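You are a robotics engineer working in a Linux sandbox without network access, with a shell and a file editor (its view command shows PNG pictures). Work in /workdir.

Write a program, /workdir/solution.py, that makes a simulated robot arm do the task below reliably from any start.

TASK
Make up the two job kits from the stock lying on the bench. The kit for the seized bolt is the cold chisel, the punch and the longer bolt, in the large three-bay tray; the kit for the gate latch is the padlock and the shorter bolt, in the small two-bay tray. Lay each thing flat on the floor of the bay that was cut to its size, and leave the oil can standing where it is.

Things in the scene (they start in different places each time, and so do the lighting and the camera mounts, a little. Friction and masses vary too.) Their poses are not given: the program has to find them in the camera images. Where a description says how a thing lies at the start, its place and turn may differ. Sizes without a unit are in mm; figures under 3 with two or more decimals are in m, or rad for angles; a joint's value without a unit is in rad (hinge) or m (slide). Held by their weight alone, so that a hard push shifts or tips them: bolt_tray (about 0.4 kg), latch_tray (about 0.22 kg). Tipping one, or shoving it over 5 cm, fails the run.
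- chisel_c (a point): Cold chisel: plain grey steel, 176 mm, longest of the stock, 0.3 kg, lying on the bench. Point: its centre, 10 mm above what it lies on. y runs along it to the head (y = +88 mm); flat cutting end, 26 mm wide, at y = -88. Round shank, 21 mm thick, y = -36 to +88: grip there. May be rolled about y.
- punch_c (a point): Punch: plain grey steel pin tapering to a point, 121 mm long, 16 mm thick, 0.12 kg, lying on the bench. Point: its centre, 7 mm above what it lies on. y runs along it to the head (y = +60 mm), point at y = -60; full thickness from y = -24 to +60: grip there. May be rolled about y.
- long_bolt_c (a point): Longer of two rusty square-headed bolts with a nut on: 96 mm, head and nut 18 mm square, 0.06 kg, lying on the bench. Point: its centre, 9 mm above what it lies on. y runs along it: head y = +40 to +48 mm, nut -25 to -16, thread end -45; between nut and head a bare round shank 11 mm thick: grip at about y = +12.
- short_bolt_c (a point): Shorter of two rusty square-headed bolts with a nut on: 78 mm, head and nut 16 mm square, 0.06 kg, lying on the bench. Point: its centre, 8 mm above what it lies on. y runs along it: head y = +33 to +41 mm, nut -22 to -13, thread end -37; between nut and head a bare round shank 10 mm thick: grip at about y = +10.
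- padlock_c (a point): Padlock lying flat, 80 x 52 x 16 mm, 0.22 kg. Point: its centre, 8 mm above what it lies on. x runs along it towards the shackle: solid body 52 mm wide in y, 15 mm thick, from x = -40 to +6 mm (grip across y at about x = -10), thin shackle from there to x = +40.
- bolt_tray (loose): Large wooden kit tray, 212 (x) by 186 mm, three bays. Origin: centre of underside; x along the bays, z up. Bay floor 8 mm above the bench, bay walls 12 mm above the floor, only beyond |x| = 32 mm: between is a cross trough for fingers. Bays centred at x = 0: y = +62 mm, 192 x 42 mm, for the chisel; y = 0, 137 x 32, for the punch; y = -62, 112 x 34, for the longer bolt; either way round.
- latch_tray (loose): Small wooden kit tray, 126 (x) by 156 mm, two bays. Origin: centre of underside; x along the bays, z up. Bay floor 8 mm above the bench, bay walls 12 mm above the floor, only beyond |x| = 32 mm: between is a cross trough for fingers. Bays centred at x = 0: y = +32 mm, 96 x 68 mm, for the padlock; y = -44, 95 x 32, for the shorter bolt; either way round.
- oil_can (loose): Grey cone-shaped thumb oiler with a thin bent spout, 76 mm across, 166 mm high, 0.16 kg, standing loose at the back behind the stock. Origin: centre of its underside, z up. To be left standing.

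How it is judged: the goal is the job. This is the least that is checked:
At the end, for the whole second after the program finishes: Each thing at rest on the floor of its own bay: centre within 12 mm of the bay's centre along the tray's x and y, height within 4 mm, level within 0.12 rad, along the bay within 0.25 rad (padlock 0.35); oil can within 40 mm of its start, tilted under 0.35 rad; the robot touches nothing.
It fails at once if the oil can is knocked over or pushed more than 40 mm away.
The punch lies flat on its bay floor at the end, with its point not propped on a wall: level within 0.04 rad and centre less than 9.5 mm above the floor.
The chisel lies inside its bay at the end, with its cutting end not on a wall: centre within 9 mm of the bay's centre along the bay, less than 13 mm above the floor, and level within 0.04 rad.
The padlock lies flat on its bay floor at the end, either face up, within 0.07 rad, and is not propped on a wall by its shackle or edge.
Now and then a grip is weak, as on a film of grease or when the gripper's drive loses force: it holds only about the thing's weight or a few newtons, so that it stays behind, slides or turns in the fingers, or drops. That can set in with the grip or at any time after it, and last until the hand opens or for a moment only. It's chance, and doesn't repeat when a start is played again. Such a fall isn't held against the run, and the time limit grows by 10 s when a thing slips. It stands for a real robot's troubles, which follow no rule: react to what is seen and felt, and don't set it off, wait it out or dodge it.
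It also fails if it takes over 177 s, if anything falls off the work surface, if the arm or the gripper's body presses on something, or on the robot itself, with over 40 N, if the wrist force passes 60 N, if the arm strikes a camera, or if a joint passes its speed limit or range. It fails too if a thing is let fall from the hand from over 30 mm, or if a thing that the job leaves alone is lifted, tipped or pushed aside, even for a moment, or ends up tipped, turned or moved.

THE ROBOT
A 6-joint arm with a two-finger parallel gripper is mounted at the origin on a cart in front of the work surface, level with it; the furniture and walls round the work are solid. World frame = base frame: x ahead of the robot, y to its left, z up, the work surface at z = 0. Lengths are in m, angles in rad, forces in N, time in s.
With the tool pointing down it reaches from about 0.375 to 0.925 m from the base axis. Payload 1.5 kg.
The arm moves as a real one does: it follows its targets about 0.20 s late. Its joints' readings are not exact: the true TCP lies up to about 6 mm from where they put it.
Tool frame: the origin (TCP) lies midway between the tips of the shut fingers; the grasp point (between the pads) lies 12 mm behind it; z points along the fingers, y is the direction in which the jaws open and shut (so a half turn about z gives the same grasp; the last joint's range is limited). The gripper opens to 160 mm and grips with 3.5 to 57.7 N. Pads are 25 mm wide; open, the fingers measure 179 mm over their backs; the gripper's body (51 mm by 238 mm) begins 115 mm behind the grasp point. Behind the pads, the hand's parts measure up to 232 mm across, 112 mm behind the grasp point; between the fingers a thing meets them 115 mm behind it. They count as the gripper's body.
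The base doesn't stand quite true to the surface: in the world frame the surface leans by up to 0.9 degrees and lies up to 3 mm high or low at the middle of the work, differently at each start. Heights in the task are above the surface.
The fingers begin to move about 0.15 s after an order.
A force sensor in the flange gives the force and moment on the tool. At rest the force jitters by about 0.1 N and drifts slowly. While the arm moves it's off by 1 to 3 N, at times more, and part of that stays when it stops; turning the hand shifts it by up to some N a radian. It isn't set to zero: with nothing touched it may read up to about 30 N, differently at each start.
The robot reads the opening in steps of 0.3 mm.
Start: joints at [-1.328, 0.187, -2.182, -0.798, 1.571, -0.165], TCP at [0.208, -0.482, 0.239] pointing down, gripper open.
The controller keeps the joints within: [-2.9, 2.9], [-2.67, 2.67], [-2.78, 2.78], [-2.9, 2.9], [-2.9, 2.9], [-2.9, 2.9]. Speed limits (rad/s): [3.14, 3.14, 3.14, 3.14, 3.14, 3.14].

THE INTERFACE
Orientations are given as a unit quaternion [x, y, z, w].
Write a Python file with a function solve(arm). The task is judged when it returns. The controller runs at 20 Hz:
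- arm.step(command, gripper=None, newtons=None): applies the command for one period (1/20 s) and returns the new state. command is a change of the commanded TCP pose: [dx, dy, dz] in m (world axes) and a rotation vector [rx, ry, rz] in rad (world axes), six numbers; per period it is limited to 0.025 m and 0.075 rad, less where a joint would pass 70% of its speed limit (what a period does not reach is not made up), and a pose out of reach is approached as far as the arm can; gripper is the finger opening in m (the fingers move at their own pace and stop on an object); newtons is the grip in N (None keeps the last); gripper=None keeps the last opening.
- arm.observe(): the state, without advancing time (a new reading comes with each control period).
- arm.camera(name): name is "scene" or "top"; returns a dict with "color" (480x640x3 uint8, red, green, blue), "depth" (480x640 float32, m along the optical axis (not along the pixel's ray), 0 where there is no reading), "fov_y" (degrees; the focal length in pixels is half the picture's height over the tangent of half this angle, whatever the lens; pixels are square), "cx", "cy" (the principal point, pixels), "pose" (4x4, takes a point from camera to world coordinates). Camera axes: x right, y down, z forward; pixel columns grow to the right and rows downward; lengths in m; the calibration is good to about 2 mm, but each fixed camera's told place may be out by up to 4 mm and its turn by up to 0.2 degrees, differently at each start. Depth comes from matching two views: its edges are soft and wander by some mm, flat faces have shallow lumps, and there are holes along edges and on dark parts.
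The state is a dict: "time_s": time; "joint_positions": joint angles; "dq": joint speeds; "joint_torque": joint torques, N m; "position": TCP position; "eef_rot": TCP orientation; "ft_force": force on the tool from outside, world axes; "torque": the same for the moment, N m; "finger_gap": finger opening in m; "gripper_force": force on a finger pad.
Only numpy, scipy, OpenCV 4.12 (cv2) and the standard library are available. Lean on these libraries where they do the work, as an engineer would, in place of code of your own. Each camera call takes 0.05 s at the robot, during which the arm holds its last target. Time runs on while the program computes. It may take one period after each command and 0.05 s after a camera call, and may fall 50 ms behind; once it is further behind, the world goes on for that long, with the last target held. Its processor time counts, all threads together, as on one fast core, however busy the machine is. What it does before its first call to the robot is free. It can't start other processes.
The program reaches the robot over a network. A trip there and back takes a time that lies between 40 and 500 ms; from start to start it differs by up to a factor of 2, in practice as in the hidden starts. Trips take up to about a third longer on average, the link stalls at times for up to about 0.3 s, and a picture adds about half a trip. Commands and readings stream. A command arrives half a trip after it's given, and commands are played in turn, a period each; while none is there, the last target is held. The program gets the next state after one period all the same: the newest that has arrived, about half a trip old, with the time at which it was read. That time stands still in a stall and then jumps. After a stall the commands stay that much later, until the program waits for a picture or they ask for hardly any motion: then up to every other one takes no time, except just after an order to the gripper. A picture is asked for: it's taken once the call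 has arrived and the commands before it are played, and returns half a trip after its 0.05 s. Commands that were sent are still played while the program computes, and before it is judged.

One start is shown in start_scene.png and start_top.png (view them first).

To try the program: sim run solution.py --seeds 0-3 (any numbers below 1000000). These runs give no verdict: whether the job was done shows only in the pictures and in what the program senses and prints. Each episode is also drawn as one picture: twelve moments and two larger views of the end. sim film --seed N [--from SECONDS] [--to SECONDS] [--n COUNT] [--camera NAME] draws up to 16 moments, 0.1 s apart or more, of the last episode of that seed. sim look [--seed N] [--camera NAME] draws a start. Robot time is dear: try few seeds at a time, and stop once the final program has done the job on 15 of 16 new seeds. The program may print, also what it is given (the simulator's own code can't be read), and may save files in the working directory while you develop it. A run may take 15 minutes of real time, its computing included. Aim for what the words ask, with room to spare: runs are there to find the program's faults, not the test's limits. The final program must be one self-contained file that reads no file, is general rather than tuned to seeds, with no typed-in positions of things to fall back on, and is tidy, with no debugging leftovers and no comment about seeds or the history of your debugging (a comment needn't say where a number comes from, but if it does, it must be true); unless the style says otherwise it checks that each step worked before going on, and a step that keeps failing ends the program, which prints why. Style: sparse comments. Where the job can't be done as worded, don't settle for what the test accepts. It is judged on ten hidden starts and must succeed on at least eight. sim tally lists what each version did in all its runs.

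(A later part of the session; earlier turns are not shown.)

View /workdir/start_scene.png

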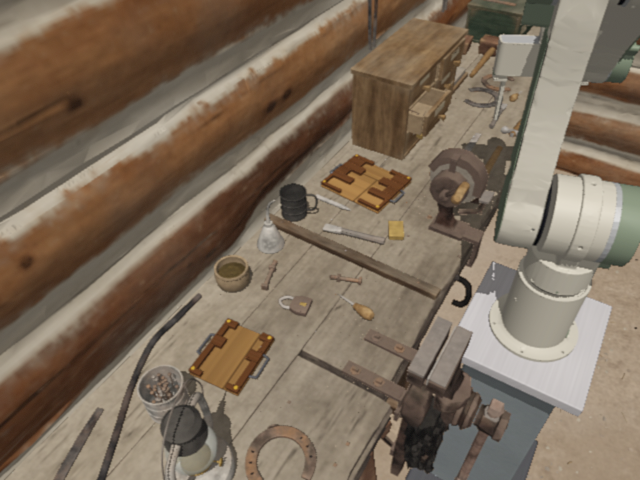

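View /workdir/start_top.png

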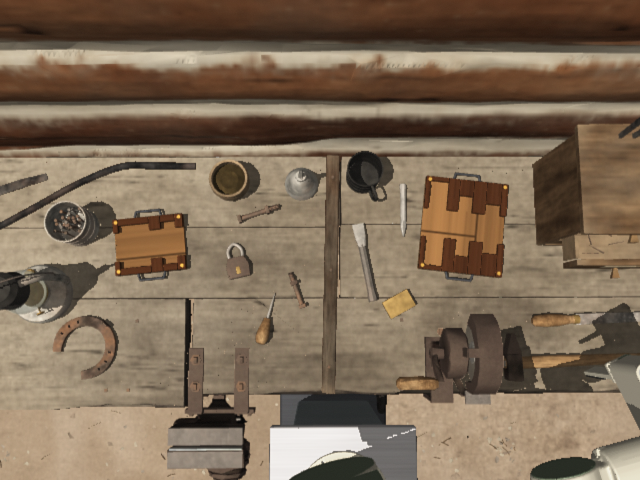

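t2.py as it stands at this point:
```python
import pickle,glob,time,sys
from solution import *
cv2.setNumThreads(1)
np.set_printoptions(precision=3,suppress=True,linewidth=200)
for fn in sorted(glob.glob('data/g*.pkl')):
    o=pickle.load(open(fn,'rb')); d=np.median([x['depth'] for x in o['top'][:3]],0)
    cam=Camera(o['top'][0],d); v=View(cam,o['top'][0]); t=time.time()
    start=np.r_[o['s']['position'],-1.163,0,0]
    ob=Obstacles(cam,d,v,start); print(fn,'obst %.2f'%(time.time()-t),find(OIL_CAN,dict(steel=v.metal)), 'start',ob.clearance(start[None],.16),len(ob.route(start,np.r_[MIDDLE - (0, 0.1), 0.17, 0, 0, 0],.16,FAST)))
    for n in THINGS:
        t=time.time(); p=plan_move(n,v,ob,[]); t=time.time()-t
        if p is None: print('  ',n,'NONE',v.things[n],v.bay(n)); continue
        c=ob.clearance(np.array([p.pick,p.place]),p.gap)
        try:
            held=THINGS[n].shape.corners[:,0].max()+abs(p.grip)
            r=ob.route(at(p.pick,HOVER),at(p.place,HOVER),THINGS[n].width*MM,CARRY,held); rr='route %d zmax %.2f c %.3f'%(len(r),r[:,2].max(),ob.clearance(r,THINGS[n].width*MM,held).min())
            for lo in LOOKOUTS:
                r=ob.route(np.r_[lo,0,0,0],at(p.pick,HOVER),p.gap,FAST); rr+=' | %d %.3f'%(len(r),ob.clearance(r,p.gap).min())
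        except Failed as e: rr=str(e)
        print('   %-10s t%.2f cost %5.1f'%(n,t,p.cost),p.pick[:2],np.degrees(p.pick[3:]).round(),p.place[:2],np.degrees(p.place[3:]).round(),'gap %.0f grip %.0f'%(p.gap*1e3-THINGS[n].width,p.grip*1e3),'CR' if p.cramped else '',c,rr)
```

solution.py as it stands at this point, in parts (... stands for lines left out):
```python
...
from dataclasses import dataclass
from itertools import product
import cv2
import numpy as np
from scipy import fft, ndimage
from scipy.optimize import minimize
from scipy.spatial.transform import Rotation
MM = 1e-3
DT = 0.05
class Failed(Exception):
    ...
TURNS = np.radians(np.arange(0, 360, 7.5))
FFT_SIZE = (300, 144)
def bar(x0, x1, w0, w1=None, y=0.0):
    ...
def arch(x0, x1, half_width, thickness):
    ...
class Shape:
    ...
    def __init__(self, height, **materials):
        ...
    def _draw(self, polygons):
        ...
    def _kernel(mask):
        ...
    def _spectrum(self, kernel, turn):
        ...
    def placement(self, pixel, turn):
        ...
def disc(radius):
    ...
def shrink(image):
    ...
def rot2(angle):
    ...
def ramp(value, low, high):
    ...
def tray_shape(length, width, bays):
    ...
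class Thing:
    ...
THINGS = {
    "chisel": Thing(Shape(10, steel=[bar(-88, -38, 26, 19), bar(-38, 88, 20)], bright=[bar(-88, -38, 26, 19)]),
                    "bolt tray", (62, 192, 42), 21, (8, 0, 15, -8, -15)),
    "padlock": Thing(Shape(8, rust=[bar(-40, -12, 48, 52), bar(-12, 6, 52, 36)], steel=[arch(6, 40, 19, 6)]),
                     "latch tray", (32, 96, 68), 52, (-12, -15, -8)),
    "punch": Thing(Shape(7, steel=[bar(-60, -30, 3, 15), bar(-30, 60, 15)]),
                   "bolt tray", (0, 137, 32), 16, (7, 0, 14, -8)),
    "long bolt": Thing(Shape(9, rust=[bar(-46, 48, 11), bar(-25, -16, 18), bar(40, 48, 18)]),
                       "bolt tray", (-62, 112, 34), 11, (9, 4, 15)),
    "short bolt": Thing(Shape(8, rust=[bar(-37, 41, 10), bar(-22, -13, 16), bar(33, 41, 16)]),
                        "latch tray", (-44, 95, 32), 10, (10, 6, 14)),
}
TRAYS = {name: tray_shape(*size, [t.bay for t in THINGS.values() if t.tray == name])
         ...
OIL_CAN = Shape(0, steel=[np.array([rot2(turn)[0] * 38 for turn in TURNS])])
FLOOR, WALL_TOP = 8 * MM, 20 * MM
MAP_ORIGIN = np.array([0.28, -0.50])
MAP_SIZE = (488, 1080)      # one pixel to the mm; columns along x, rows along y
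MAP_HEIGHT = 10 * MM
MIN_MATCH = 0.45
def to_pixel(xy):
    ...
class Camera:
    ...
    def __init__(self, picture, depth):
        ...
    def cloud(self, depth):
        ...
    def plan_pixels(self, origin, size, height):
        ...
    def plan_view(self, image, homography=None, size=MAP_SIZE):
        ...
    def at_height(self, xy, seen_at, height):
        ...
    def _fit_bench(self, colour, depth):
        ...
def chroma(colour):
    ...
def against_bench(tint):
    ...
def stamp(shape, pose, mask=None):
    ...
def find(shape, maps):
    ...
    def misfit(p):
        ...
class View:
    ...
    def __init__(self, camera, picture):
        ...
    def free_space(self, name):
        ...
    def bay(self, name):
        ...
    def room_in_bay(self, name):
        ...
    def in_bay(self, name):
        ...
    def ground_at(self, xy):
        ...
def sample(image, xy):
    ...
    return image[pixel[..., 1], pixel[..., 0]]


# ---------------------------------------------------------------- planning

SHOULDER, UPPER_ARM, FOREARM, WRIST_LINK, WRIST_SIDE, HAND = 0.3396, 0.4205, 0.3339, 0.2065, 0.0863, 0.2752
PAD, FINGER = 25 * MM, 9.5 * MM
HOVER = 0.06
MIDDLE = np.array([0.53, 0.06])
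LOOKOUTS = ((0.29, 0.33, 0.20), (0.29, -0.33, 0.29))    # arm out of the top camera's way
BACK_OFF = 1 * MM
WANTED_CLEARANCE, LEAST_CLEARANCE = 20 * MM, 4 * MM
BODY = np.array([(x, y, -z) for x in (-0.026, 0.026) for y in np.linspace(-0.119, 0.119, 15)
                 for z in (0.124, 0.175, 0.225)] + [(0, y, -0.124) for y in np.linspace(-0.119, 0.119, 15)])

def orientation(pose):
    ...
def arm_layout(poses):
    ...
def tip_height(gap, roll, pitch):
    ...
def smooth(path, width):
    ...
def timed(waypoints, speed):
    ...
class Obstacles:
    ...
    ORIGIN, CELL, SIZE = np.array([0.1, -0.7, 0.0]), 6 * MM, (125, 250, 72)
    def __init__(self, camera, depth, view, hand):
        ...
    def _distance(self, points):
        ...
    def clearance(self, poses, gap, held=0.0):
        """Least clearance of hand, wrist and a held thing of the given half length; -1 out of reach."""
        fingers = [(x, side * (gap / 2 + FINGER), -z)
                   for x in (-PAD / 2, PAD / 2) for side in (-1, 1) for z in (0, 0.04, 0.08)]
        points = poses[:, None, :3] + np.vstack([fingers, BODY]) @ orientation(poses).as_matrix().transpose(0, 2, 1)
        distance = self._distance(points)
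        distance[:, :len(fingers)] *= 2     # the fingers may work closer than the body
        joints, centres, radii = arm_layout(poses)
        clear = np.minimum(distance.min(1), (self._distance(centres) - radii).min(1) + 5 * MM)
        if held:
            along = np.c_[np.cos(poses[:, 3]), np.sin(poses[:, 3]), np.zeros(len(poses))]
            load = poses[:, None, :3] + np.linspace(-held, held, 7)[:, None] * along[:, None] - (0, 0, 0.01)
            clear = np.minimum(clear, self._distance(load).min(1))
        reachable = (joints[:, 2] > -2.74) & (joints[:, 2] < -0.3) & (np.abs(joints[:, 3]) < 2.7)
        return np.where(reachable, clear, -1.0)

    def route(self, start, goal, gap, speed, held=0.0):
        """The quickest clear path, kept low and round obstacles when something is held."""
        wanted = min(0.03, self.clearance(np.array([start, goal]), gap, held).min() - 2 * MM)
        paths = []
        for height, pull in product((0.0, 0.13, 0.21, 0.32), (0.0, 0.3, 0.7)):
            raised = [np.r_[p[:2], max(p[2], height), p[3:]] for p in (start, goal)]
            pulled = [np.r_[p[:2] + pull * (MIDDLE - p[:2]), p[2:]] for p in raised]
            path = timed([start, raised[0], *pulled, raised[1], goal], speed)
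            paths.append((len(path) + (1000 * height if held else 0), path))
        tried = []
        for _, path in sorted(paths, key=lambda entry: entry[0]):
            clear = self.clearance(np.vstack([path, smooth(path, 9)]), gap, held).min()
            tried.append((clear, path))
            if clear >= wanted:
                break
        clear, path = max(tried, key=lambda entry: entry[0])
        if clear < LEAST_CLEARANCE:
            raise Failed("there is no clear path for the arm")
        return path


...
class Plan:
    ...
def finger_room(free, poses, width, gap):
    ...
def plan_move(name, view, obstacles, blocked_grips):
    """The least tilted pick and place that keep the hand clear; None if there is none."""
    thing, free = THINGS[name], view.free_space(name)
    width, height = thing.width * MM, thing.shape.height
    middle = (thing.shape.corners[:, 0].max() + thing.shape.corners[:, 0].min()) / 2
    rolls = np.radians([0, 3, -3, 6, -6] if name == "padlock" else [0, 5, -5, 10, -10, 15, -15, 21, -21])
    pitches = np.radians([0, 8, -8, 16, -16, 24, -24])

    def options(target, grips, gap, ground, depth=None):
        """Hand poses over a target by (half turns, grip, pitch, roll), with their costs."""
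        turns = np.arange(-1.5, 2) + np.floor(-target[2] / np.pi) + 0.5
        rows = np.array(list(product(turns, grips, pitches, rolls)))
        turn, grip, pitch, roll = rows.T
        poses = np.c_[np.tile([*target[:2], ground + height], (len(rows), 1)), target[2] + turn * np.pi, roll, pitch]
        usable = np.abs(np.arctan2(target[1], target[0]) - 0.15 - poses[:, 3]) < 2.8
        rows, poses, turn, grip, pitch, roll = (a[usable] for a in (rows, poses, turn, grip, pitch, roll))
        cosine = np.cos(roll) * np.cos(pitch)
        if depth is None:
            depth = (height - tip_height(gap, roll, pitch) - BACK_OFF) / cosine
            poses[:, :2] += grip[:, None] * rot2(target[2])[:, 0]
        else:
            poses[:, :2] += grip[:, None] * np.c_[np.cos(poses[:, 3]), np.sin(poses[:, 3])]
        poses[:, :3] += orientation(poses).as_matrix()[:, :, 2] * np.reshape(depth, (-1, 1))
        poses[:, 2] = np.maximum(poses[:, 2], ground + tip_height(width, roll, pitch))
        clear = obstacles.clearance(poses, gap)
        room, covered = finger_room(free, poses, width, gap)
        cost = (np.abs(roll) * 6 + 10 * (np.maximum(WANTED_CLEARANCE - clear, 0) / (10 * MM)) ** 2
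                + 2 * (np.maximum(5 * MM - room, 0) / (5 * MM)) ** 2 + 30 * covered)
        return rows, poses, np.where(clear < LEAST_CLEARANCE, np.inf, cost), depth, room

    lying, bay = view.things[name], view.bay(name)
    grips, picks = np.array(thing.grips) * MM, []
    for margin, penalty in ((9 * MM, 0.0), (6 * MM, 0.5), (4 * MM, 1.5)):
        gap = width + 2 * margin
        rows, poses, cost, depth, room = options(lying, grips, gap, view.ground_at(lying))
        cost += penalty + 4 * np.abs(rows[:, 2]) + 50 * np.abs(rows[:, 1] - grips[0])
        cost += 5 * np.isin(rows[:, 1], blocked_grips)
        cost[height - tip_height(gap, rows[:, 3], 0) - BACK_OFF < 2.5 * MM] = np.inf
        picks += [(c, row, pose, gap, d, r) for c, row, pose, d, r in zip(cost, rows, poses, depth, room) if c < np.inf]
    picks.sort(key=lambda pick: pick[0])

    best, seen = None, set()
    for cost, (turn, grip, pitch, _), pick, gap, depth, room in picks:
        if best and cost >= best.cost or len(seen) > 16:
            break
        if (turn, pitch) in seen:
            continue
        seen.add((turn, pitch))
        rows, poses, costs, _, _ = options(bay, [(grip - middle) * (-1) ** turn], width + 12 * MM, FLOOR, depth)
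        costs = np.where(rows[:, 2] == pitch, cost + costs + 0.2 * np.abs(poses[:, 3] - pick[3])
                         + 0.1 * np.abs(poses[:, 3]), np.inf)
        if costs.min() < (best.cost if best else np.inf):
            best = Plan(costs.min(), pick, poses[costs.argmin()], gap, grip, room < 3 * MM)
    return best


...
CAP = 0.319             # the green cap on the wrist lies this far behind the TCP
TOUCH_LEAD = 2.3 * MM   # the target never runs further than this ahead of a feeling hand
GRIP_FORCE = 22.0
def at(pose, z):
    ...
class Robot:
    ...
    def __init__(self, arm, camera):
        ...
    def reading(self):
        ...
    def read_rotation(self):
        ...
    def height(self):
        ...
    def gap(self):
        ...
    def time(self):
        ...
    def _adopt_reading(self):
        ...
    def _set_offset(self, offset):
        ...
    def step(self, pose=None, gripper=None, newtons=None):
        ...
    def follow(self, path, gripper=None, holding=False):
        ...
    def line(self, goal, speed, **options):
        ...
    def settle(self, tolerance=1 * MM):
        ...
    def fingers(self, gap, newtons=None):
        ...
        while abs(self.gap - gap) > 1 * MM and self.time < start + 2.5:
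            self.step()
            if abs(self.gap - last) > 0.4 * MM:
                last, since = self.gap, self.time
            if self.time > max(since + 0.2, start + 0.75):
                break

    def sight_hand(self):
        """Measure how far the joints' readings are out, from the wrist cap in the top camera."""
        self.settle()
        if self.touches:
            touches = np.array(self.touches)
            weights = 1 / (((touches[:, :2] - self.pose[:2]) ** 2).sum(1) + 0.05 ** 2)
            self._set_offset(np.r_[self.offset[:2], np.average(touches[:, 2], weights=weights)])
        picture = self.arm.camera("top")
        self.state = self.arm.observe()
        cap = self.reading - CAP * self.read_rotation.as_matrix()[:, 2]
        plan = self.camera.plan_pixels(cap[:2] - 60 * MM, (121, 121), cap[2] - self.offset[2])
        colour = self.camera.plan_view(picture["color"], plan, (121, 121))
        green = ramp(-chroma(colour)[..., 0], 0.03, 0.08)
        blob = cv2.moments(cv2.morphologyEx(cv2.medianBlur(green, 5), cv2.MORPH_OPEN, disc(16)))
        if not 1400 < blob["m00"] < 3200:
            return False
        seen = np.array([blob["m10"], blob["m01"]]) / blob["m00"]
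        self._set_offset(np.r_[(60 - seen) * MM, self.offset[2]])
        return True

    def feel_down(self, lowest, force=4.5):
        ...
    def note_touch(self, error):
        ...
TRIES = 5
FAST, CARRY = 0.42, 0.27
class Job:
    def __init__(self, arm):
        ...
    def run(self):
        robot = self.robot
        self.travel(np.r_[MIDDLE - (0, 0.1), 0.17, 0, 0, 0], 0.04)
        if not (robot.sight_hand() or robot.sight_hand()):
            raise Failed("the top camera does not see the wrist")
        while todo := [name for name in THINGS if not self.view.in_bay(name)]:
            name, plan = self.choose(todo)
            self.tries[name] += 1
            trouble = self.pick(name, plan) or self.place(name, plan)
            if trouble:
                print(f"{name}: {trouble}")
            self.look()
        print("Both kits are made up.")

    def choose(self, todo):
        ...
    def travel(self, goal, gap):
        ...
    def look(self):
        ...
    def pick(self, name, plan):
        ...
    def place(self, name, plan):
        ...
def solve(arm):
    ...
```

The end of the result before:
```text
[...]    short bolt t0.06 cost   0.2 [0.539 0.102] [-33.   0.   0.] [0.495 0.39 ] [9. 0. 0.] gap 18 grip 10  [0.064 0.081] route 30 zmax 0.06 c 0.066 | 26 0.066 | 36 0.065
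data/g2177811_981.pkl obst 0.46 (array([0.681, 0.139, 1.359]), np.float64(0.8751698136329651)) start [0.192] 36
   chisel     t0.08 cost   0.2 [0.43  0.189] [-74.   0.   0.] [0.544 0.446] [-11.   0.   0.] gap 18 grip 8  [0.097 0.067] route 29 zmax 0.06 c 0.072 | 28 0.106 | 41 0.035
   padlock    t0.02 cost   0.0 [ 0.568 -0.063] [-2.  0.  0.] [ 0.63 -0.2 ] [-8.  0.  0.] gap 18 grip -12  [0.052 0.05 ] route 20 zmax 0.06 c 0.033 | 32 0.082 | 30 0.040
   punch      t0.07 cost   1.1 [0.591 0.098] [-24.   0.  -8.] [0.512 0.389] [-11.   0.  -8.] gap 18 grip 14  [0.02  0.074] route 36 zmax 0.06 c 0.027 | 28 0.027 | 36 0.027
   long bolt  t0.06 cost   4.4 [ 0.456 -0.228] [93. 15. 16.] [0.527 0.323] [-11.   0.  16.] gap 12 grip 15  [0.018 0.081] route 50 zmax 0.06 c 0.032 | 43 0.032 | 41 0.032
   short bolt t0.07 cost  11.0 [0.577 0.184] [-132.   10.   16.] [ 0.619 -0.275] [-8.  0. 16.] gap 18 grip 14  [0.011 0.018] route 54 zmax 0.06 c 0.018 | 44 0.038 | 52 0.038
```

```bash
cd /workdir; cat > t3.py <<'E'
import pickle,glob
from solution import *
np.set_printoptions(precision=0,suppress=True,linewidth=200)
fs=sorted(glob.glob('data/g*.pkl'))
for i,n in((4,'long bolt'),(7,'long bolt'),(5,'short bolt'),(2,'short bolt')):
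    o=pickle.load(open(fs[i],'rb')); d=np.median([x['depth'] for x in o['top'][:3]],0)
    cam=Camera(o['top'][0],d); v=View(cam,o['top'][0]); ob=Obstacles(cam,d,v,o['s']['position']); b=v.bay(n); print(b*1000)
    for roll in (0,-10,-20,-25,-30,-35):
        P=np.array([[b[0],b[1],.014,(b[2]+1.57)%np.pi-1.57,np.radians(roll),np.radians(p)] for p in(-16,0,8,16,24,32)])
        pts=P[:,None,:3]+BODY@orientation(P).as_matrix().transpose(0,2,1); j,c,r=arm_layout(P)
        print(roll,'body',ob._distance(pts).min(1)*1e3,'arm',(ob._distance(c)-r).min(1)*1e3,'minz',pts[...,2].min(1)*1e3)
    P=cam.cloud(d); k=(P[...,0]>.56)&(P[...,0]<.72)&(P[...,2]>.08)&(P[...,2]<.24)&(P[...,1]<-.35); print('face',np.percentile(P[k][:,1],[5,50,95])*1e3)
E
python3 t3.py
```

```text
[ 597. -361. 6195.]
0 body [0. 0. 0. 0. 0. 0.] arm [-34.  25.  20.  20.  11. -22.] minz [126. 138. 133. 126. 117. 105.]
-10 body [0. 0. 0. 0. 0. 0.] arm [-50.  12.  50.  43.   8. -26.] minz [104. 115. 111. 104.  94.  83.]
-20 body [1. 0. 0. 0. 0. 0.] arm [-50. -13.  26.  41.   4. -29.] minz [79. 90. 85. 79. 70. 59.]
-25 body [10.  6.  2.  0.  0.  0.] arm [-50. -28.  15.  43.   8. -25.] minz [65. 76. 72. 65. 57. 47.]
-30 body [22. 20. 16. 11. 11.  4.] arm [-50. -36.   6.  36.   5. -27.] minz [52. 62. 58. 52. 43. 34.]
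-35 body [35. 35. 30. 25. 23.  5.] arm [-50. -28.  -0.  34.  -1. -28.] minz [38. 47. 43. 38. 30. 21.]
face [-443. -440. -436.]
[ 538. -349. 6175.]
0 body [0. 0. 0. 0. 0. 0.] arm [-28.  21.  33.  27.  26.  19.] minz [126. 138. 133. 126. 117. 105.]
-10 body [17.  0.  0.  0.  0.  0.] arm [-31.  -5.  28.  58.  65.  32.] minz [104. 115. 111. 104.  94.  83.]
-20 body [26.  9.  6.  1.  0.  0.] arm [-40. -32.  -1.  37.  67.  32.] minz [79. 90. 85. 79. 70. 59.]
-25 body [35. 23. 19.  9.  3.  0.] arm [-50. -47. -13.  25.  62.  32.] minz [65. 76. 72. 65. 57. 47.]
-30 body [46. 37. 31. 22. 15.  8.] arm [-44. -48. -16.  16.  54.  30.] minz [52. 62. 58. 52. 43. 34.]
-35 body [60. 52. 44. 35. 28. 21.] arm [-50. -48. -15.  10.  48.  28.] minz [38. 47. 43. 38. 30. 21.]
face [-446. -441. -436.]
[ 574. -351. 6148.]
0 body [0. 0. 0. 0. 0. 0.] arm [-41.  29.  29.  23.  19.  -3.] minz [126. 138. 133. 126. 117. 105.]
-10 body [0. 0. 0. 0. 0. 0.] arm [-50.   4.  43.  58.  23.  -7.] minz [104. 115. 111. 104.  94.  83.]
-20 body [12.  5.  3.  0.  0.  0.] arm [-50. -16.  22.  56.  20. -15.] minz [79. 90. 85. 79. 70. 59.]
-25 body [26. 16. 12.  5.  0.  0.] arm [-50. -24.  12.  55.  20. -12.] minz [65. 76. 72. 65. 57. 47.]
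-30 body [41. 30. 25. 18. 12.  4.] arm [-50. -27.   4.  49.  18. -15.] minz [52. 62. 58. 52. 43. 34.]
-35 body [55. 45. 39. 32. 25. 17.] arm [-50. -21.   2.  43.  15. -17.] minz [38. 47. 43. 38. 30. 21.]
face [-443. -439. -436.]
[ 463. -354.   88.]
0 body [0. 2. 0. 0. 0. 0.] arm [-6. 19. 34. 41. 40. 43.] minz [126. 138. 133. 126. 117. 105.]
-10 body [ 0. 13.  8.  0.  0.  0.] arm [-49.   7.   9.  22.  40.  62.] minz [104. 115. 111. 104.  94.  83.]
-20 body [ 0. 37. 28. 13.  6.  3.] arm [-50. -38.  -7.  -6.  10.  37.] minz [79. 90. 85. 79. 70. 59.]
-25 body [ 0. 40. 36. 24. 19. 11.] arm [-50. -50. -26. -14.  -5.  25.] minz [65. 76. 72. 65. 57. 47.]
-30 body [ 0. 39. 47. 37. 31. 22.] arm [-46. -50. -41. -18. -20.  13.] minz [52. 62. 58. 52. 43. 34.]
-35 body [ 0. 39. 57. 50. 44. 34.] arm [-40. -50. -50. -23. -29.   4.] minz [38. 47. 43. 38. 30. 21.]
face [-444. -441. -437.]
```

```bash
cd /workdir; python3 - <<'E'
s=open('solution.py').read()
def rep(a,b):
    global s
    assert s.count(a)==1,a
    s=s.replace(a,b)
rep('''HOVER = 0.06
MIDDLE = np.array([0.53, 0.06])''','''HOVER = 0.07
MIDDLE = np.array([0.47, 0.06])''')
rep("wanted = min(0.03,","wanted = min(0.024,")
rep("(0.0, 0.13, 0.21, 0.32)","(0.0, 0.11, 0.16, 0.22, 0.32)")
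rep('''    rolls = np.radians([0, 3, -3, 6, -6] if name == "padlock" else [0, 5, -5, 10, -10, 15, -15, 21, -21])
    pitches = np.radians([0, 8, -8, 16, -16, 24, -24])
''','''    rolls = np.radians(np.arange(-6, 7, 3) if name == "padlock" else np.arange(-35, 36, 5))
    pitches = np.radians(np.arange(-32, 33, 8))
''')
rep("def options(target, grips, gap, ground, depth=None):","def options(target, grips, pitches, rolls, gap, ground, depth=None):")
rep('''        rows, poses, cost, depth, room = options(lying, grips, gap, view.ground_at(lying))
        cost += penalty + 4 * np.abs(rows[:, 2]) + 50''','''        deep_enough = height - tip_height(gap, rolls, 0) - BACK_OFF > 2.5 * MM
        rows, poses, cost, depth, room = options(lying, grips, pitches, rolls[deep_enough], gap, view.ground_at(lying))
        cost += penalty + 3 * np.abs(rows[:, 2]) + 10 * rows[:, 2] ** 2 + 50''')
rep('''        cost[height - tip_height(gap, rows[:, 3], 0) - BACK_OFF < 2.5 * MM] = np.inf
''','')
rep('''(turn, grip, pitch, _), pick''','''(turn, grip, pitch, roll), pick''')
rep("or len(seen) > 16:","or len(seen) > 80:")
rep('''        if (turn, pitch) in seen:
            continue
        seen.add((turn, pitch))
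        rows, poses, costs, _, _ = options(bay, [(grip - middle) * (-1) ** turn], width + 12 * MM, FLOOR, depth)
        costs = np.where(rows[:, 2] == pitch, cost + costs + 0.2 * np.abs(poses[:, 3] - pick[3])
                         + 0.1 * np.abs(poses[:, 3]), np.inf)
''','''        if (turn, pitch, roll) in seen:
            continue
        seen.add((turn, pitch, roll))
        _, poses, costs, _, _ = options(bay, [(grip - middle) * (-1) ** turn], [pitch], rolls,
                                        width + 12 * MM, FLOOR, depth)
        costs += cost + 0.2 * np.abs(poses[:, 3] - pick[3]) + 0.1 * np.abs(poses[:, 3]) + 25 * (poses[:, 4] - roll) ** 2
''')
rep('''        joints, centres, radii = arm_layout(poses)
        clear = np.minimum(distance.min(1), (''','''        joints, centres, radii = arm_layout(poses)
        clear = np.minimum(distance.min(1), points[:, len(fingers):, 2].min(1) - 0.025)
        clear = np.minimum(clear, (''')
rep("np.r_[MIDDLE - (0, 0.1), 0.17, 0, 0, 0]","np.r_[MIDDLE - (0, 0.1), 0.15, 0, 0, 0]")
open('solution.py','w').write(s)
E
OMP_NUM_THREADS=1 python3 t2.py | grep -v "cost   0\.. .*zmax 0.07" | cut -c1-190
cat > wrap.py <<'E'


# ---- development logging
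import pickle as _pk, os as _os, traceback as _tb
np.set_printoptions(precision=1,suppress=True,linewidth=200)
class _Arm:
    def __init__(s,a): s.a=a; s.log=[]; s.pics=[]
    def step(s,c,g=None,n=None):
        r=s.a.step(c,g,n); s.log.append((np.array(c),g,n,r)); return r
    def observe(s): return s.a.observe()
    def camera(s,n):
        p=s.a.camera(n); s.pics.append((s.a.observe(),n,p)); return p
def _w(cls,name,after):
    f=getattr(cls,name)
    def g(self,*a,**k):
        r=f(self,*a,**k); after(self,r,*a); return r
    setattr(cls,name,g)
_w(Robot,'sight_hand',lambda s,r:print('  %.1f sight'%s.time,r,s.pose[:2]*1e3,'off',s.offset*1e3) if _V or not r else 0)
_w(Robot,'feel_down',lambda s,r,lo,*a:print('  %.1f touch'%s.time,r and round(r*1e3,1),'above lowest',r and round((r-lo)*1e3,1),'gap %.1f f %.1f'%(s.gap*1e3,s.state['gripper_force'])) if _V else 0)
_w(Job,'choose',lambda s,r,t:print('%.1f'%s.robot.time,r[0],'cost %.1f'%r[1].cost,r[1].pick[:3]*1e3,np.degrees(r[1].pick[3:]),r[1].place[:3]*1e3,np.degrees(r[1].place[3:]),'gap %.0f grip %.0f'%(r[1].gap*1e3,r[1].grip*1e3),'CRAMPED'*int(r[1].cramped)) if _V else 0)
def _rep(s):
    v=s.view; o=[]
    for n in THINGS:
        if n not in v.things: o.append(n+' MISSING %.2f'%v.match[n]); continue
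        b=v.bay(n); p=v.things[n]; d=(p[:2]-b[:2])@rot2(b[2])*1e3
        if np.linalg.norm(d)<40: o.append('%s d%s a%.0f room%s m%.2f'%(n[:5],d,np.degrees((p[2]-b[2]+np.pi/2)%np.pi-np.pi/2),v.room_in_bay(n)*1e3,v.match[n]))
    return '; '.join(o)
_w(Job,'look',lambda s,r:print('  %.1f look'%s.robot.time,_rep(s)) if _V else 0)
_J=[]
_w(Job,'__init__',lambda s,r,a:_J.append((s,dict(s.view.trays))))
_solve=solve
def solve(arm):
    a=_Arm(arm)
    try: _solve(a)
    except Exception: print(_tb.format_exc())
    if _J:
        j,t=_J[0]; print('END',_rep(j),'trays moved',[round(float(np.linalg.norm(t[k][:2]-j.view.trays[k][:2])*1e3),1) for k in t])
    fn='data/r%s_%d.pkl'%(_TAG,int(abs(a.pics[0][2]['pose'][0,3])*1e6)); print(fn)
    _pk.dump((a.log,a.pics),open(fn,'wb'))
E
cat > dev.sh <<'E'
#!/bin/bash
# dev.sh seeds tag verbose
(cat solution.py; echo "_TAG='$2'; _V=${3:-1}"; cat wrap.py) > dev.py; sim run dev.py --seeds $1
E
chmod +x dev.sh; ./dev.sh 0-1 a
```

```text
data/g2176908_882.pkl obst 4.84 (array([0.681, 0.106, 0.305]), np.float64(0.9204356074333191)) start [0.192] 44
   long bolt  t0.22 cost   7.5 [0.566 0.255] [ 51. -15.  16.] [ 0.545 -0.347] [  2. -25.  16.] gap 12 grip 9  [0.062 0.018] route 53 zmax 0.07 c 0.024 | 24 0.090 | 41 0.059
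data/g2176918_881.pkl obst 5.09 (array([0.652, 0.143, 5.296]), np.float64(0.8937201499938965)) start [0.192] 44
   chisel     t0.06 cost   0.9 [0.523 0.226] [80.  0.  8.] [ 0.56  -0.214] [10.  0.  8.] gap 18 grip 8  [0.02 0.05] route 48 zmax 0.11 c 0.035 | 31 0.035 | 39 0.033
   padlock    t0.05 cost   1.7 [0.403 0.305] [ 8.  0. 16.] [0.492 0.494] [-2.  0. 16.] gap 18 grip -12  [0.091 0.033] route 24 zmax 0.07 c 0.035 | 17 0.145 | 41 0.038
   long bolt  t0.20 cost   8.2 [ 0.563 -0.076] [-68. -10.  16.] [ 0.567 -0.339] [ 10. -20.  16.] gap 18 grip 9  [0.022 0.015] route 30 zmax 0.07 c 0.015 | 33 0.022 | 33 0.022
   short bolt t0.04 cost   3.5 [0.569 0.18 ] [83.  0. 24.] [0.489 0.418] [-2.  0. 24.] gap 18 grip 14  [0.02  0.055] route 31 zmax 0.07 c 0.033 | 32 0.033 | 38 0.027
data/g2176919_880.pkl obst 3.48 (array([0.693, 0.132, 4.419]), np.float64(0.8797883987426758)) start [0.192] 44
   long bolt  t0.05 cost   3.3 [0.605 0.119] [ 77.   0. -24.] [0.521 0.331] [-11.   0. -24.] gap 18 grip 9  [0.024 0.038] route 36 zmax 0.07 c 0.033 | 35 0.036 | 37 0.036
   short bolt t0.09 cost   7.1 [0.551 0.226] [ 33.  10. -16.] [ 0.455 -0.355] [  5.  25. -16.] gap 18 grip 10  [0.043 0.02 ] route 65 zmax 0.16 c 0.028 | 23 0.043 | 40 0.043
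data/g2176926_883.pkl obst 0.39 (array([0.696, 0.104, 4.706]), np.float64(0.8892253637313843)) start [0.189] 44
   short bolt t0.08 cost   5.7 [0.575 0.089] [  3. -10.   0.] [ 0.636 -0.34 ] [-10. -25.   0.] gap 18 grip 10  [0.058 0.018] route 43 zmax 0.07 c 0.025 | 27 0.063 | 35 0.050
data/g2177436_940.pkl obst 3.02 (array([0.683, 0.1  , 4.508]), np.float64(0.9106980562210083)) start [0.191] 44
   padlock    t0.04 cost   0.1 [ 0.601 -0.113] [14.  0.  0.] [0.507 0.462] [-11.   0.   0.] gap 18 grip -12  [0.058 0.031] route 58 zmax 0.11 c 0.026 | 35 0.090 | 29 0.058
   punch      t0.05 cost   1.8 [ 0.462 -0.043] [-5. -5.  0.] [ 0.609 -0.3  ] [ -5. -10.   0.] gap 18 grip 7  [0.024 0.019] route 31 zmax 0.07 c 0.026 | 29 0.087 | 29 0.030
   long bolt  t0.40 cost  10.2 [0.469 0.213] [-29. -15.   8.] [ 0.605 -0.362] [ -5. -30.   8.] gap 12 grip 9  [0.067 0.015] route 52 zmax 0.07 c 0.015 | 20 0.129 | 38 0.044
   short bolt t0.05 cost   1.9 [0.541 0.125] [-81.   0. -16.] [0.498 0.387] [-11.   0. -16.] gap 18 grip 10  [0.023 0.07 ] route 28 zmax 0.07 c 0.037 | 31 0.037 | 42 0.037
data/g2177447_938.pkl obst 0.61 (array([0.684, 0.133, 0.729]), np.float64(0.8991483449935913)) start [0.185] 44
   chisel     t0.06 cost   0.1 [ 0.631 -0.139] [2. 0. 0.] [0.513 0.46 ] [-10.   0.   0.] gap 18 grip 8  [0.062 0.039] route 62 zmax 0.11 c 0.028 | 37 0.071 | 30 0.058
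   short bolt t0.21 cost   9.1 [0.491 0.235] [-80. -10.  16.] [ 0.567 -0.35 ] [ -8. -30.  16.] gap 18 grip 10  [0.029 0.02 ] route 58 zmax 0.11 c 0.019 | 31 0.046 | 42 0.040
data/g2177447_941.pkl obst 0.78 (array([0.688, 0.097, 4.468]), np.float64(0.8907354474067688)) start [0.194] 44
data/g2177475_944.pkl obst 0.61 (array([0.688, 0.091, 2.124]), np.float64(0.895816445350647)) start [0.194] 35
   long bolt  t0.17 cost   8.6 [0.506 0.104] [ -8. -15.  16.] [ 0.531 -0.348] [ -6. -30.  16.] gap 12 grip 9  [0.062 0.024] route 42 zmax 0.07 c 0.024 | 25 0.088 | 34 0.035
data/g2177746_972.pkl obst 1.67 (array([0.687, 0.121, 4.872]), np.float64(0.8894212245941162)) start [0.186] 44
   padlock    t0.04 cost   5.3 [0.581 0.116] [99.  0. 32.] [ 0.476 -0.238] [-3.  0. 32.] gap 18 grip -12  [0.019 0.066] route 42 zmax 0.11 c 0.028 | 37 0.028 | 38 0.028
   punch      t0.04 cost   1.0 [ 0.638 -0.151] [58. -5.  0.] [0.504 0.376] [7. 0. 0.] gap 18 grip 7  [0.019 0.092] route 56 zmax 0.11 c 0.019 | 37 0.019 | 30 0.019
data/g2177781_978.pkl obst 1.16 (array([0.699, 0.145, 3.662]), np.float64(0.9093959927558899)) start [0.192] 44
   chisel     t0.06 cost   0.0 [ 0.583 -0.118] [2. 0. 0.] [0.54 0.47] [-8.  0.  0.] gap 18 grip 8  [0.041 0.06 ] route 59 zmax 0.11 c 0.034 | 35 0.095 | 29 0.044
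   short bolt t0.08 cost   1.3 [0.403 0.231] [165.   0.   0.] [ 0.608 -0.288] [ 8. -5.  0.] gap 18 grip 10  [0.093 0.021] route 51 zmax 0.07 c 0.026 | 53 0.114 | 55 0.050
data/g2177805_975.pkl obst 0.44 (array([0.691, 0.106, 5.665]), np.float64(0.9172060489654541)) start [0.189] 44
   padlock    t0.06 cost   1.4 [0.414 0.266] [106.   0.   0.] [0.478 0.465] [9. 6. 0.] gap 18 grip -12  [0.09  0.019] route 34 zmax 0.07 c 0.045 | 37 0.114 | 39 0.033
   punch      t0.04 cost   1.4 [0.602 0.135] [116.   0.   8.] [ 0.624 -0.269] [6. 0. 8.] gap 18 grip 14  [0.019 0.036] route 65 zmax 0.07 c 0.032 | 41 0.034 | 40 0.034
   long bolt  t0.09 cost   4.6 [ 0.534 -0.124] [-23. -10.   8.] [ 0.609 -0.334] [  6. -20.   8.] gap 18 grip 9  [0.071 0.021] route 25 zmax 0.07 c 0.021 | 34 0.083 | 28 0.038
data/g2177811_981.pkl obst 0.99 (array([0.681, 0.139, 1.359]), np.float64(0.8751698136329651)) start [0.192] 44
   punch      t0.04 cost   1.1 [0.591 0.098] [-24.   0.  -8.] [0.512 0.389] [-11.   0.  -8.] gap 18 grip 14  [0.02  0.074] route 34 zmax 0.07 c 0.035 | 28 0.035 | 36 0.035
   long bolt  t0.05 cost   6.2 [ 0.456 -0.228] [93. 15. 16.] [0.527 0.323] [-11.  10.  16.] gap 12 grip 15  [0.018 0.072] route 50 zmax 0.07 c 0.037 | 43 0.037 | 39 0.035
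   short bolt t0.09 cost  12.3 [0.577 0.184] [-132.   10.   16.] [ 0.619 -0.275] [-8.  0. 16.] gap 18 grip 14  [0.011 0.018] route 55 zmax 0.07 c 0.019 | 44 0.048 | 52 0.048
seed 0: ran (111.79 s, 3.4 s of it while the program computed)
  peaks (forces smoothed over 0.04 s; joint_speed as a share of its limit): {'wrist_N': 23.58, 'joint_speed': 0.51}
  printed:
      5.8 sight True [471.2 -36.8] off [-1.2 -3.2  0. ]
    5.8 chisel cost 0.3 [ 588.7 -149.3    1. ] [-95.3   0.    0. ] [560.2 449.9   9. ] [-11.3   0.    0. ] gap 39 grip 8 
      8.3 sight True [ 589.3 -148.1] off [-1.9 -4.3  0. ]
      12.1 touch -1.9 above lowest 23.1 gap 39.1 f 5.0
      17.6 sight True [558.6 445.9] off [-0.3 -0.3 -1.9]
      22.1 touch 7.3 above lowest 8.3 gap 20.6 f 22.0
      25.0 look chise d[-0.8  4.1] a-0 room[7.2 3.7] m0.96
    25.0 punch cost 0.0 [426.2 206.6   1. ] [-14.   0.   0.] [547.1 389.3   9. ] [-11.3   0.    0. ] gap 34 grip 7 
      27.4 sight True [427.8 207.9] off [-1.8 -1.6 -1.9]
      29.7 touch 0.6 above lowest 25.6 gap 33.9 f 4.8
      33.9 sight True [545.9 388.5] off [-0.6 -0.8 -1.4]
      38.4 touch 7.2 above lowest 8.2 gap 12.6 f 22.0
      41.1 look chise d[-0.6  4.1] a-0 room[7.3 3.5] m0.97; punch d[0.4 2.9] a1 room[8.  4.7] m0.84
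    41.1 short bolt cost 7.1 [550.7 226.4   8.5] [ 32.7  10.  -16. ] [ 454.5 -354.6   17.6] [  5.1  25.  -16. ] gap 28 grip 10 
      43.6 sight True [553.  230.9] off [-2.9 -5.3 -1.4]
      46.2 touch 5.8 above lowest 23.2 gap 27.9 f 4.4
    short bolt: it stayed behind
      49.6 look chise d[-0.9  4. ] a-0 room[7.1 3.7] m0.97; punch d[0.2 2.9] a1 room[8.2 4.8] m0.84
    49.6 short bolt cost 7.0 [553.  229.7   8.5] [ 16.9  10.  -16. ] [ 454.6 -354.6   17.6] [  5.  25. -16.] gap 28 grip 10 
      52.1 sight True [553.9 228.7] off [-3.7 -4.3 -2.9]
      54.5 touch 7.4 above lowest 24.9 gap 27.9 f 3.3
    short bolt: it stayed behind
      57.9 look chise d[-0.8  3.9] a-0 room[7.2 3.8] m0.97; punch d[0.2 2.8] a1 room[8.1 4.8] m0.84
    57.9 short bolt cost 7.0 [553.1 228.7   8.5] [ 17.3  10.  -16. ] [ 454.8 -354.5   17.6] [  5.  25. -16.] gap 28 grip 10 
      60.3 sight True [553.1 228.7] off [-3.7 -4.3 -3. ]
      63.0 touch 7.4 above lowest 24.9 gap 27.9 f 4.2
      69.3 sight False [ 454.8 -354.5] off [-3.7 -4.3 -2.2]
      73.3 touch 17.5 above lowest 10.0 gap 9.1 f 22.0
      76.0 look chise d[-0.8  4.1] a-0 room[7.1 3.7] m0.96; punch d[0.4 2.8] a1 room[8.  4.8] m0.84; short d[ 1.8 -4.2] a1 room[8.2 3.3] m0.77
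    76.0 padlock cost 0.0 [ 686.3 -140.6    1. ] [-4.2  0.   0. ] [ 468.2 -276.8    9. ] [5. 0. 0.] gap 70 grip -12 
      78.8 sight True [ 683.5 -140.6] off [-0.9 -4.4 -2.1]
      81.8 touch -0.5 above lowest 24.5 gap 70.1 f 5.4
      86.0 sight True [ 469.9 -275.5] off [-2.6 -5.6 -2.2]
      90.1 touch 9.8 above lowest 10.8 gap 51.0 f 22.1
      92.9 look chise d[-0.9  4.1] a-0 room[7.1 3.8] m0.96; padlo d[-3.1 -5.3] a-0 room[4.9 2.6] m0.98; punch d[0.3 2.9] a1 room[8.1 4.7] m0.84; short d[ 2.  -4.1] a1 room[8.4 3.4] m0.77
    92.9 long bolt cost 3.3 [604.7 119.5   6.1] [ 76.8   0.  -24. ] [521.6 331.2  14.1] [-11.3   0.  -24. ] gap 29 grip 9 
      96.0 sight True [605.  121.5] off [-2.9 -7.6 -2.8]
      98.4 touch 5.3 above lowest 25.3 gap 29.0 f 5.6
      103.0 sight True [525.  322.8] off [-6.3  0.8 -2.8]
      107.2 touch 13.6 above lowest 9.5 gap 10.5 f 21.9
      109.8 look chise d[-0.8  4.1] a-0 room[7.1 3.7] m0.97; padlo d[-3.2 -5.4] a-1 room[4.8 2.5] m0.98; punch d[0.4 2.9] a1 room[8.  4.7] m0.85; long  d[2.8 4.7] a1 room[7.1 2.8] m0.80; short d[ 1.7 -4.1] a0 room[8.2 3.5] m0.77
    Both kits are made up.
    END chise d[-0.8  4.1] a-0 room[7.1 3.7] m0.97; padlo d[-3.2 -5.4] a-1 room[4.8 2.5] m0.98; punch d[0.4 2.9] a1 room[8.  4.7] m0.85; long  d[2.8 4.7] a1 room[7.1 2.8] m0.80; short d[ 1.7 -4.1] a0 room[8.2 3.5] m0.77 trays moved [0.1, 0.2]
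    data/ra_373826.pkl
seed 1: ran (115.27 s, 3.01 s of it while the program computed)
  peaks (forces smoothed over 0.04 s; joint_speed as a share of its limit): {'wrist_N': 24.04, 'joint_speed': 0.56}
  printed:
      5.6 sight True [466.2 -32.7] off [ 3.8 -7.3  0. ]
    5.6 punch cost 0.9 [497.5 -88.1   2.7] [-56.2   0.    8. ] [ 556.9 -277.8   10.7] [10.3  0.   8. ] gap 34 grip 7 
      7.4 sight True [497.7 -85.6] off [ 3.7 -9.8  0. ]
      10.5 touch 3.5 above lowest 26.7 gap 33.9 f 5.0
      14.8 sight True [ 556.6 -278.7] off [ 3.9 -8.8  1.7]
      19.2 touch 10.2 above lowest 9.5 gap 12.2 f 22.0
      22.3 look punch d[-2.2 -4.1] a0 room[6.3 4. ] m0.83
    22.3 long bolt cost 8.2 [563.3 -75.8   8.6] [-68.4 -10.   16. ] [ 567.4 -339.1   16.6] [ 10.3 -20.   16. ] gap 29 grip 9 
      25.3 sight True [561.5 -74.5] off [  5.7 -10.2   1.7]
      28.0 touch 6.3 above lowest 23.7 gap 29.0 f 4.6
      32.4 sight True [ 568.7 -344.7] off [ 4.5 -4.6  1.1]
      36.5 touch 16.8 above lowest 10.1 gap 10.1 f 22.0
      39.6 look punch d[-2.2 -4. ] a0 room[6.3 4.1] m0.83; long  d[ 0.6 -0.4] a2 room[8.4 6.3] m0.80
    39.6 short bolt cost 3.5 [569.1 180.1   6.1] [83.  0. 24.] [489.3 417.6  14.1] [-2.2  0.  24. ] gap 28 grip 14 
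      42.9 sight True [568.7 176.4] off [ 4.8 -1.   1. ]
      45.5 touch 3.8 above lowest 23.7 gap 27.9 f 4.7
    short bolt: the fingers shut to 15 mm, not 10 mm
      49.6 look punch d[-2.2 -4.1] a0 room[6.3 4.1] m0.83; long  d[ 0.4 -0.4] a2 room[8.2 6.3] m0.80
    49.6 padlock cost 4.3 [405.9 305.1   2.7] [8.2 0.  8. ] [495.2 493.6  10.7] [-2.  0.  8.] gap 70 grip -15 CRAMPED
      51.6 sight True [404.8 308.4] off [ 6.  -4.3  0.2]
      56.9 touch 1.5 above lowest 24.8 gap 70.1 f 5.8
      61.0 sight True [494.4 493.4] off [ 6.9 -4.1  0.3]
      65.6 touch 8.6 above lowest 7.9 gap 51.0 f 22.4
      68.5 look padlo d[-1.3  4.5] a2 room[6.7 3.1] m0.97; punch d[-2.1 -4. ] a0 room[6.3 4.1] m0.83; long  d[ 0.6 -0.4] a2 room[8.3 6.2] m0.80
    68.5 chisel cost 0.9 [522.7 225.6   2.7] [79.9  0.   8. ] [ 560.1 -214.3   10.7] [10.3  0.   8. ] gap 39 grip 8 
      71.3 sight True [524.5 225.2] off [ 5.  -3.7 -0.1]
      73.8 touch 2.0 above lowest 25.2 gap 39.1 f 5.7
      79.0 sight True [ 560.8 -209.3] off [ 4.3 -8.7  0.9]
      83.3 touch 10.9 above lowest 10.2 gap 20.6 f 22.0
      86.2 look chise d[-1.5 -4.4] a1 room[6.3 2.6] m0.99; padlo d[-1.3  4.5] a1 room[6.7 3.3] m0.97; punch d[-2.2 -4. ] a0 room[6.3 4. ] m0.83; long  d[ 0.6 -0.4] a1 room[8.3 6.4] m0.80
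    86.2 short bolt cost 5.1 [570.2 176.1   7.6] [80.2  0.  32. ] [486.7 418.3  15.6] [-2.1  0.  32. ] gap 28 grip 10 
      89.6 sight True [569.4 167.3] off [ 5.2  0.1 -0.1]
      92.1 touch 6.3 above lowest 24.7 gap 27.9 f 4.4
    short bolt: the fingers shut to 15 mm, not 10 mm
      96.2 look chise d[-1.6 -4.4] a1 room[6.3 2.7] m0.99; padlo d[-1.3  4.5] a2 room[6.7 3.1] m0.97; punch d[-2.1 -4.1] a0 room[6.4 4.1] m0.83; long  d[ 0.5 -0.4] a1 room[8.3 6.4] m0.80
    96.2 short bolt cost 5.3 [570.7 171.3   7.6] [77.7  0.  32. ] [482.8 418.4  15.6] [-2.  0. 32.] gap 28 grip 6 
      99.2 sight True [570.5 171.6] off [ 5.3 -0.2 -0.2]
      101.7 touch 6.4 above lowest 24.8 gap 27.9 f 5.2
      106.1 sight True [478.  424.4] off [10.2 -6.1 -0.1]
      110.6 touch 14.0 above lowest 8.4 gap 9.1 f 27.2
      113.4 look chise d[-1.4 -4.3] a1 room[6.5 2.9] m1.00; padlo d[-1.2  4.4] a1 room[6.8 3.3] m0.97; punch d[-2.1 -4. ] a0 room[6.3 4.1] m0.83; long  d[ 0.5 -0.4] a2 room[8.3 6.2] m0.80; short d[-2.7  1.7] a0 room[7.8 6. ] m0.74
    Both kits are made up.
    END chise d[-1.4 -4.3] a1 room[6.5 2.9] m1.00; padlo d[-1.2  4.4] a1 room[6.8 3.3] m0.97; punch d[-2.1 -4. ] a0 room[6.3 4.1] m0.83; long  d[ 0.5 -0.4] a2 room[8.3 6.2] m0.80; short d[-2.7  1.7] a0 room[7.8 6. ] m0.74 trays moved [0.2, 0.9]
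    data/ra_392390.pkl
seed 0 drawn, picture: /workdir/pics/film_15_0.png
seed 1 drawn, picture: /workdir/pics/film_15_1.png
2 run
```

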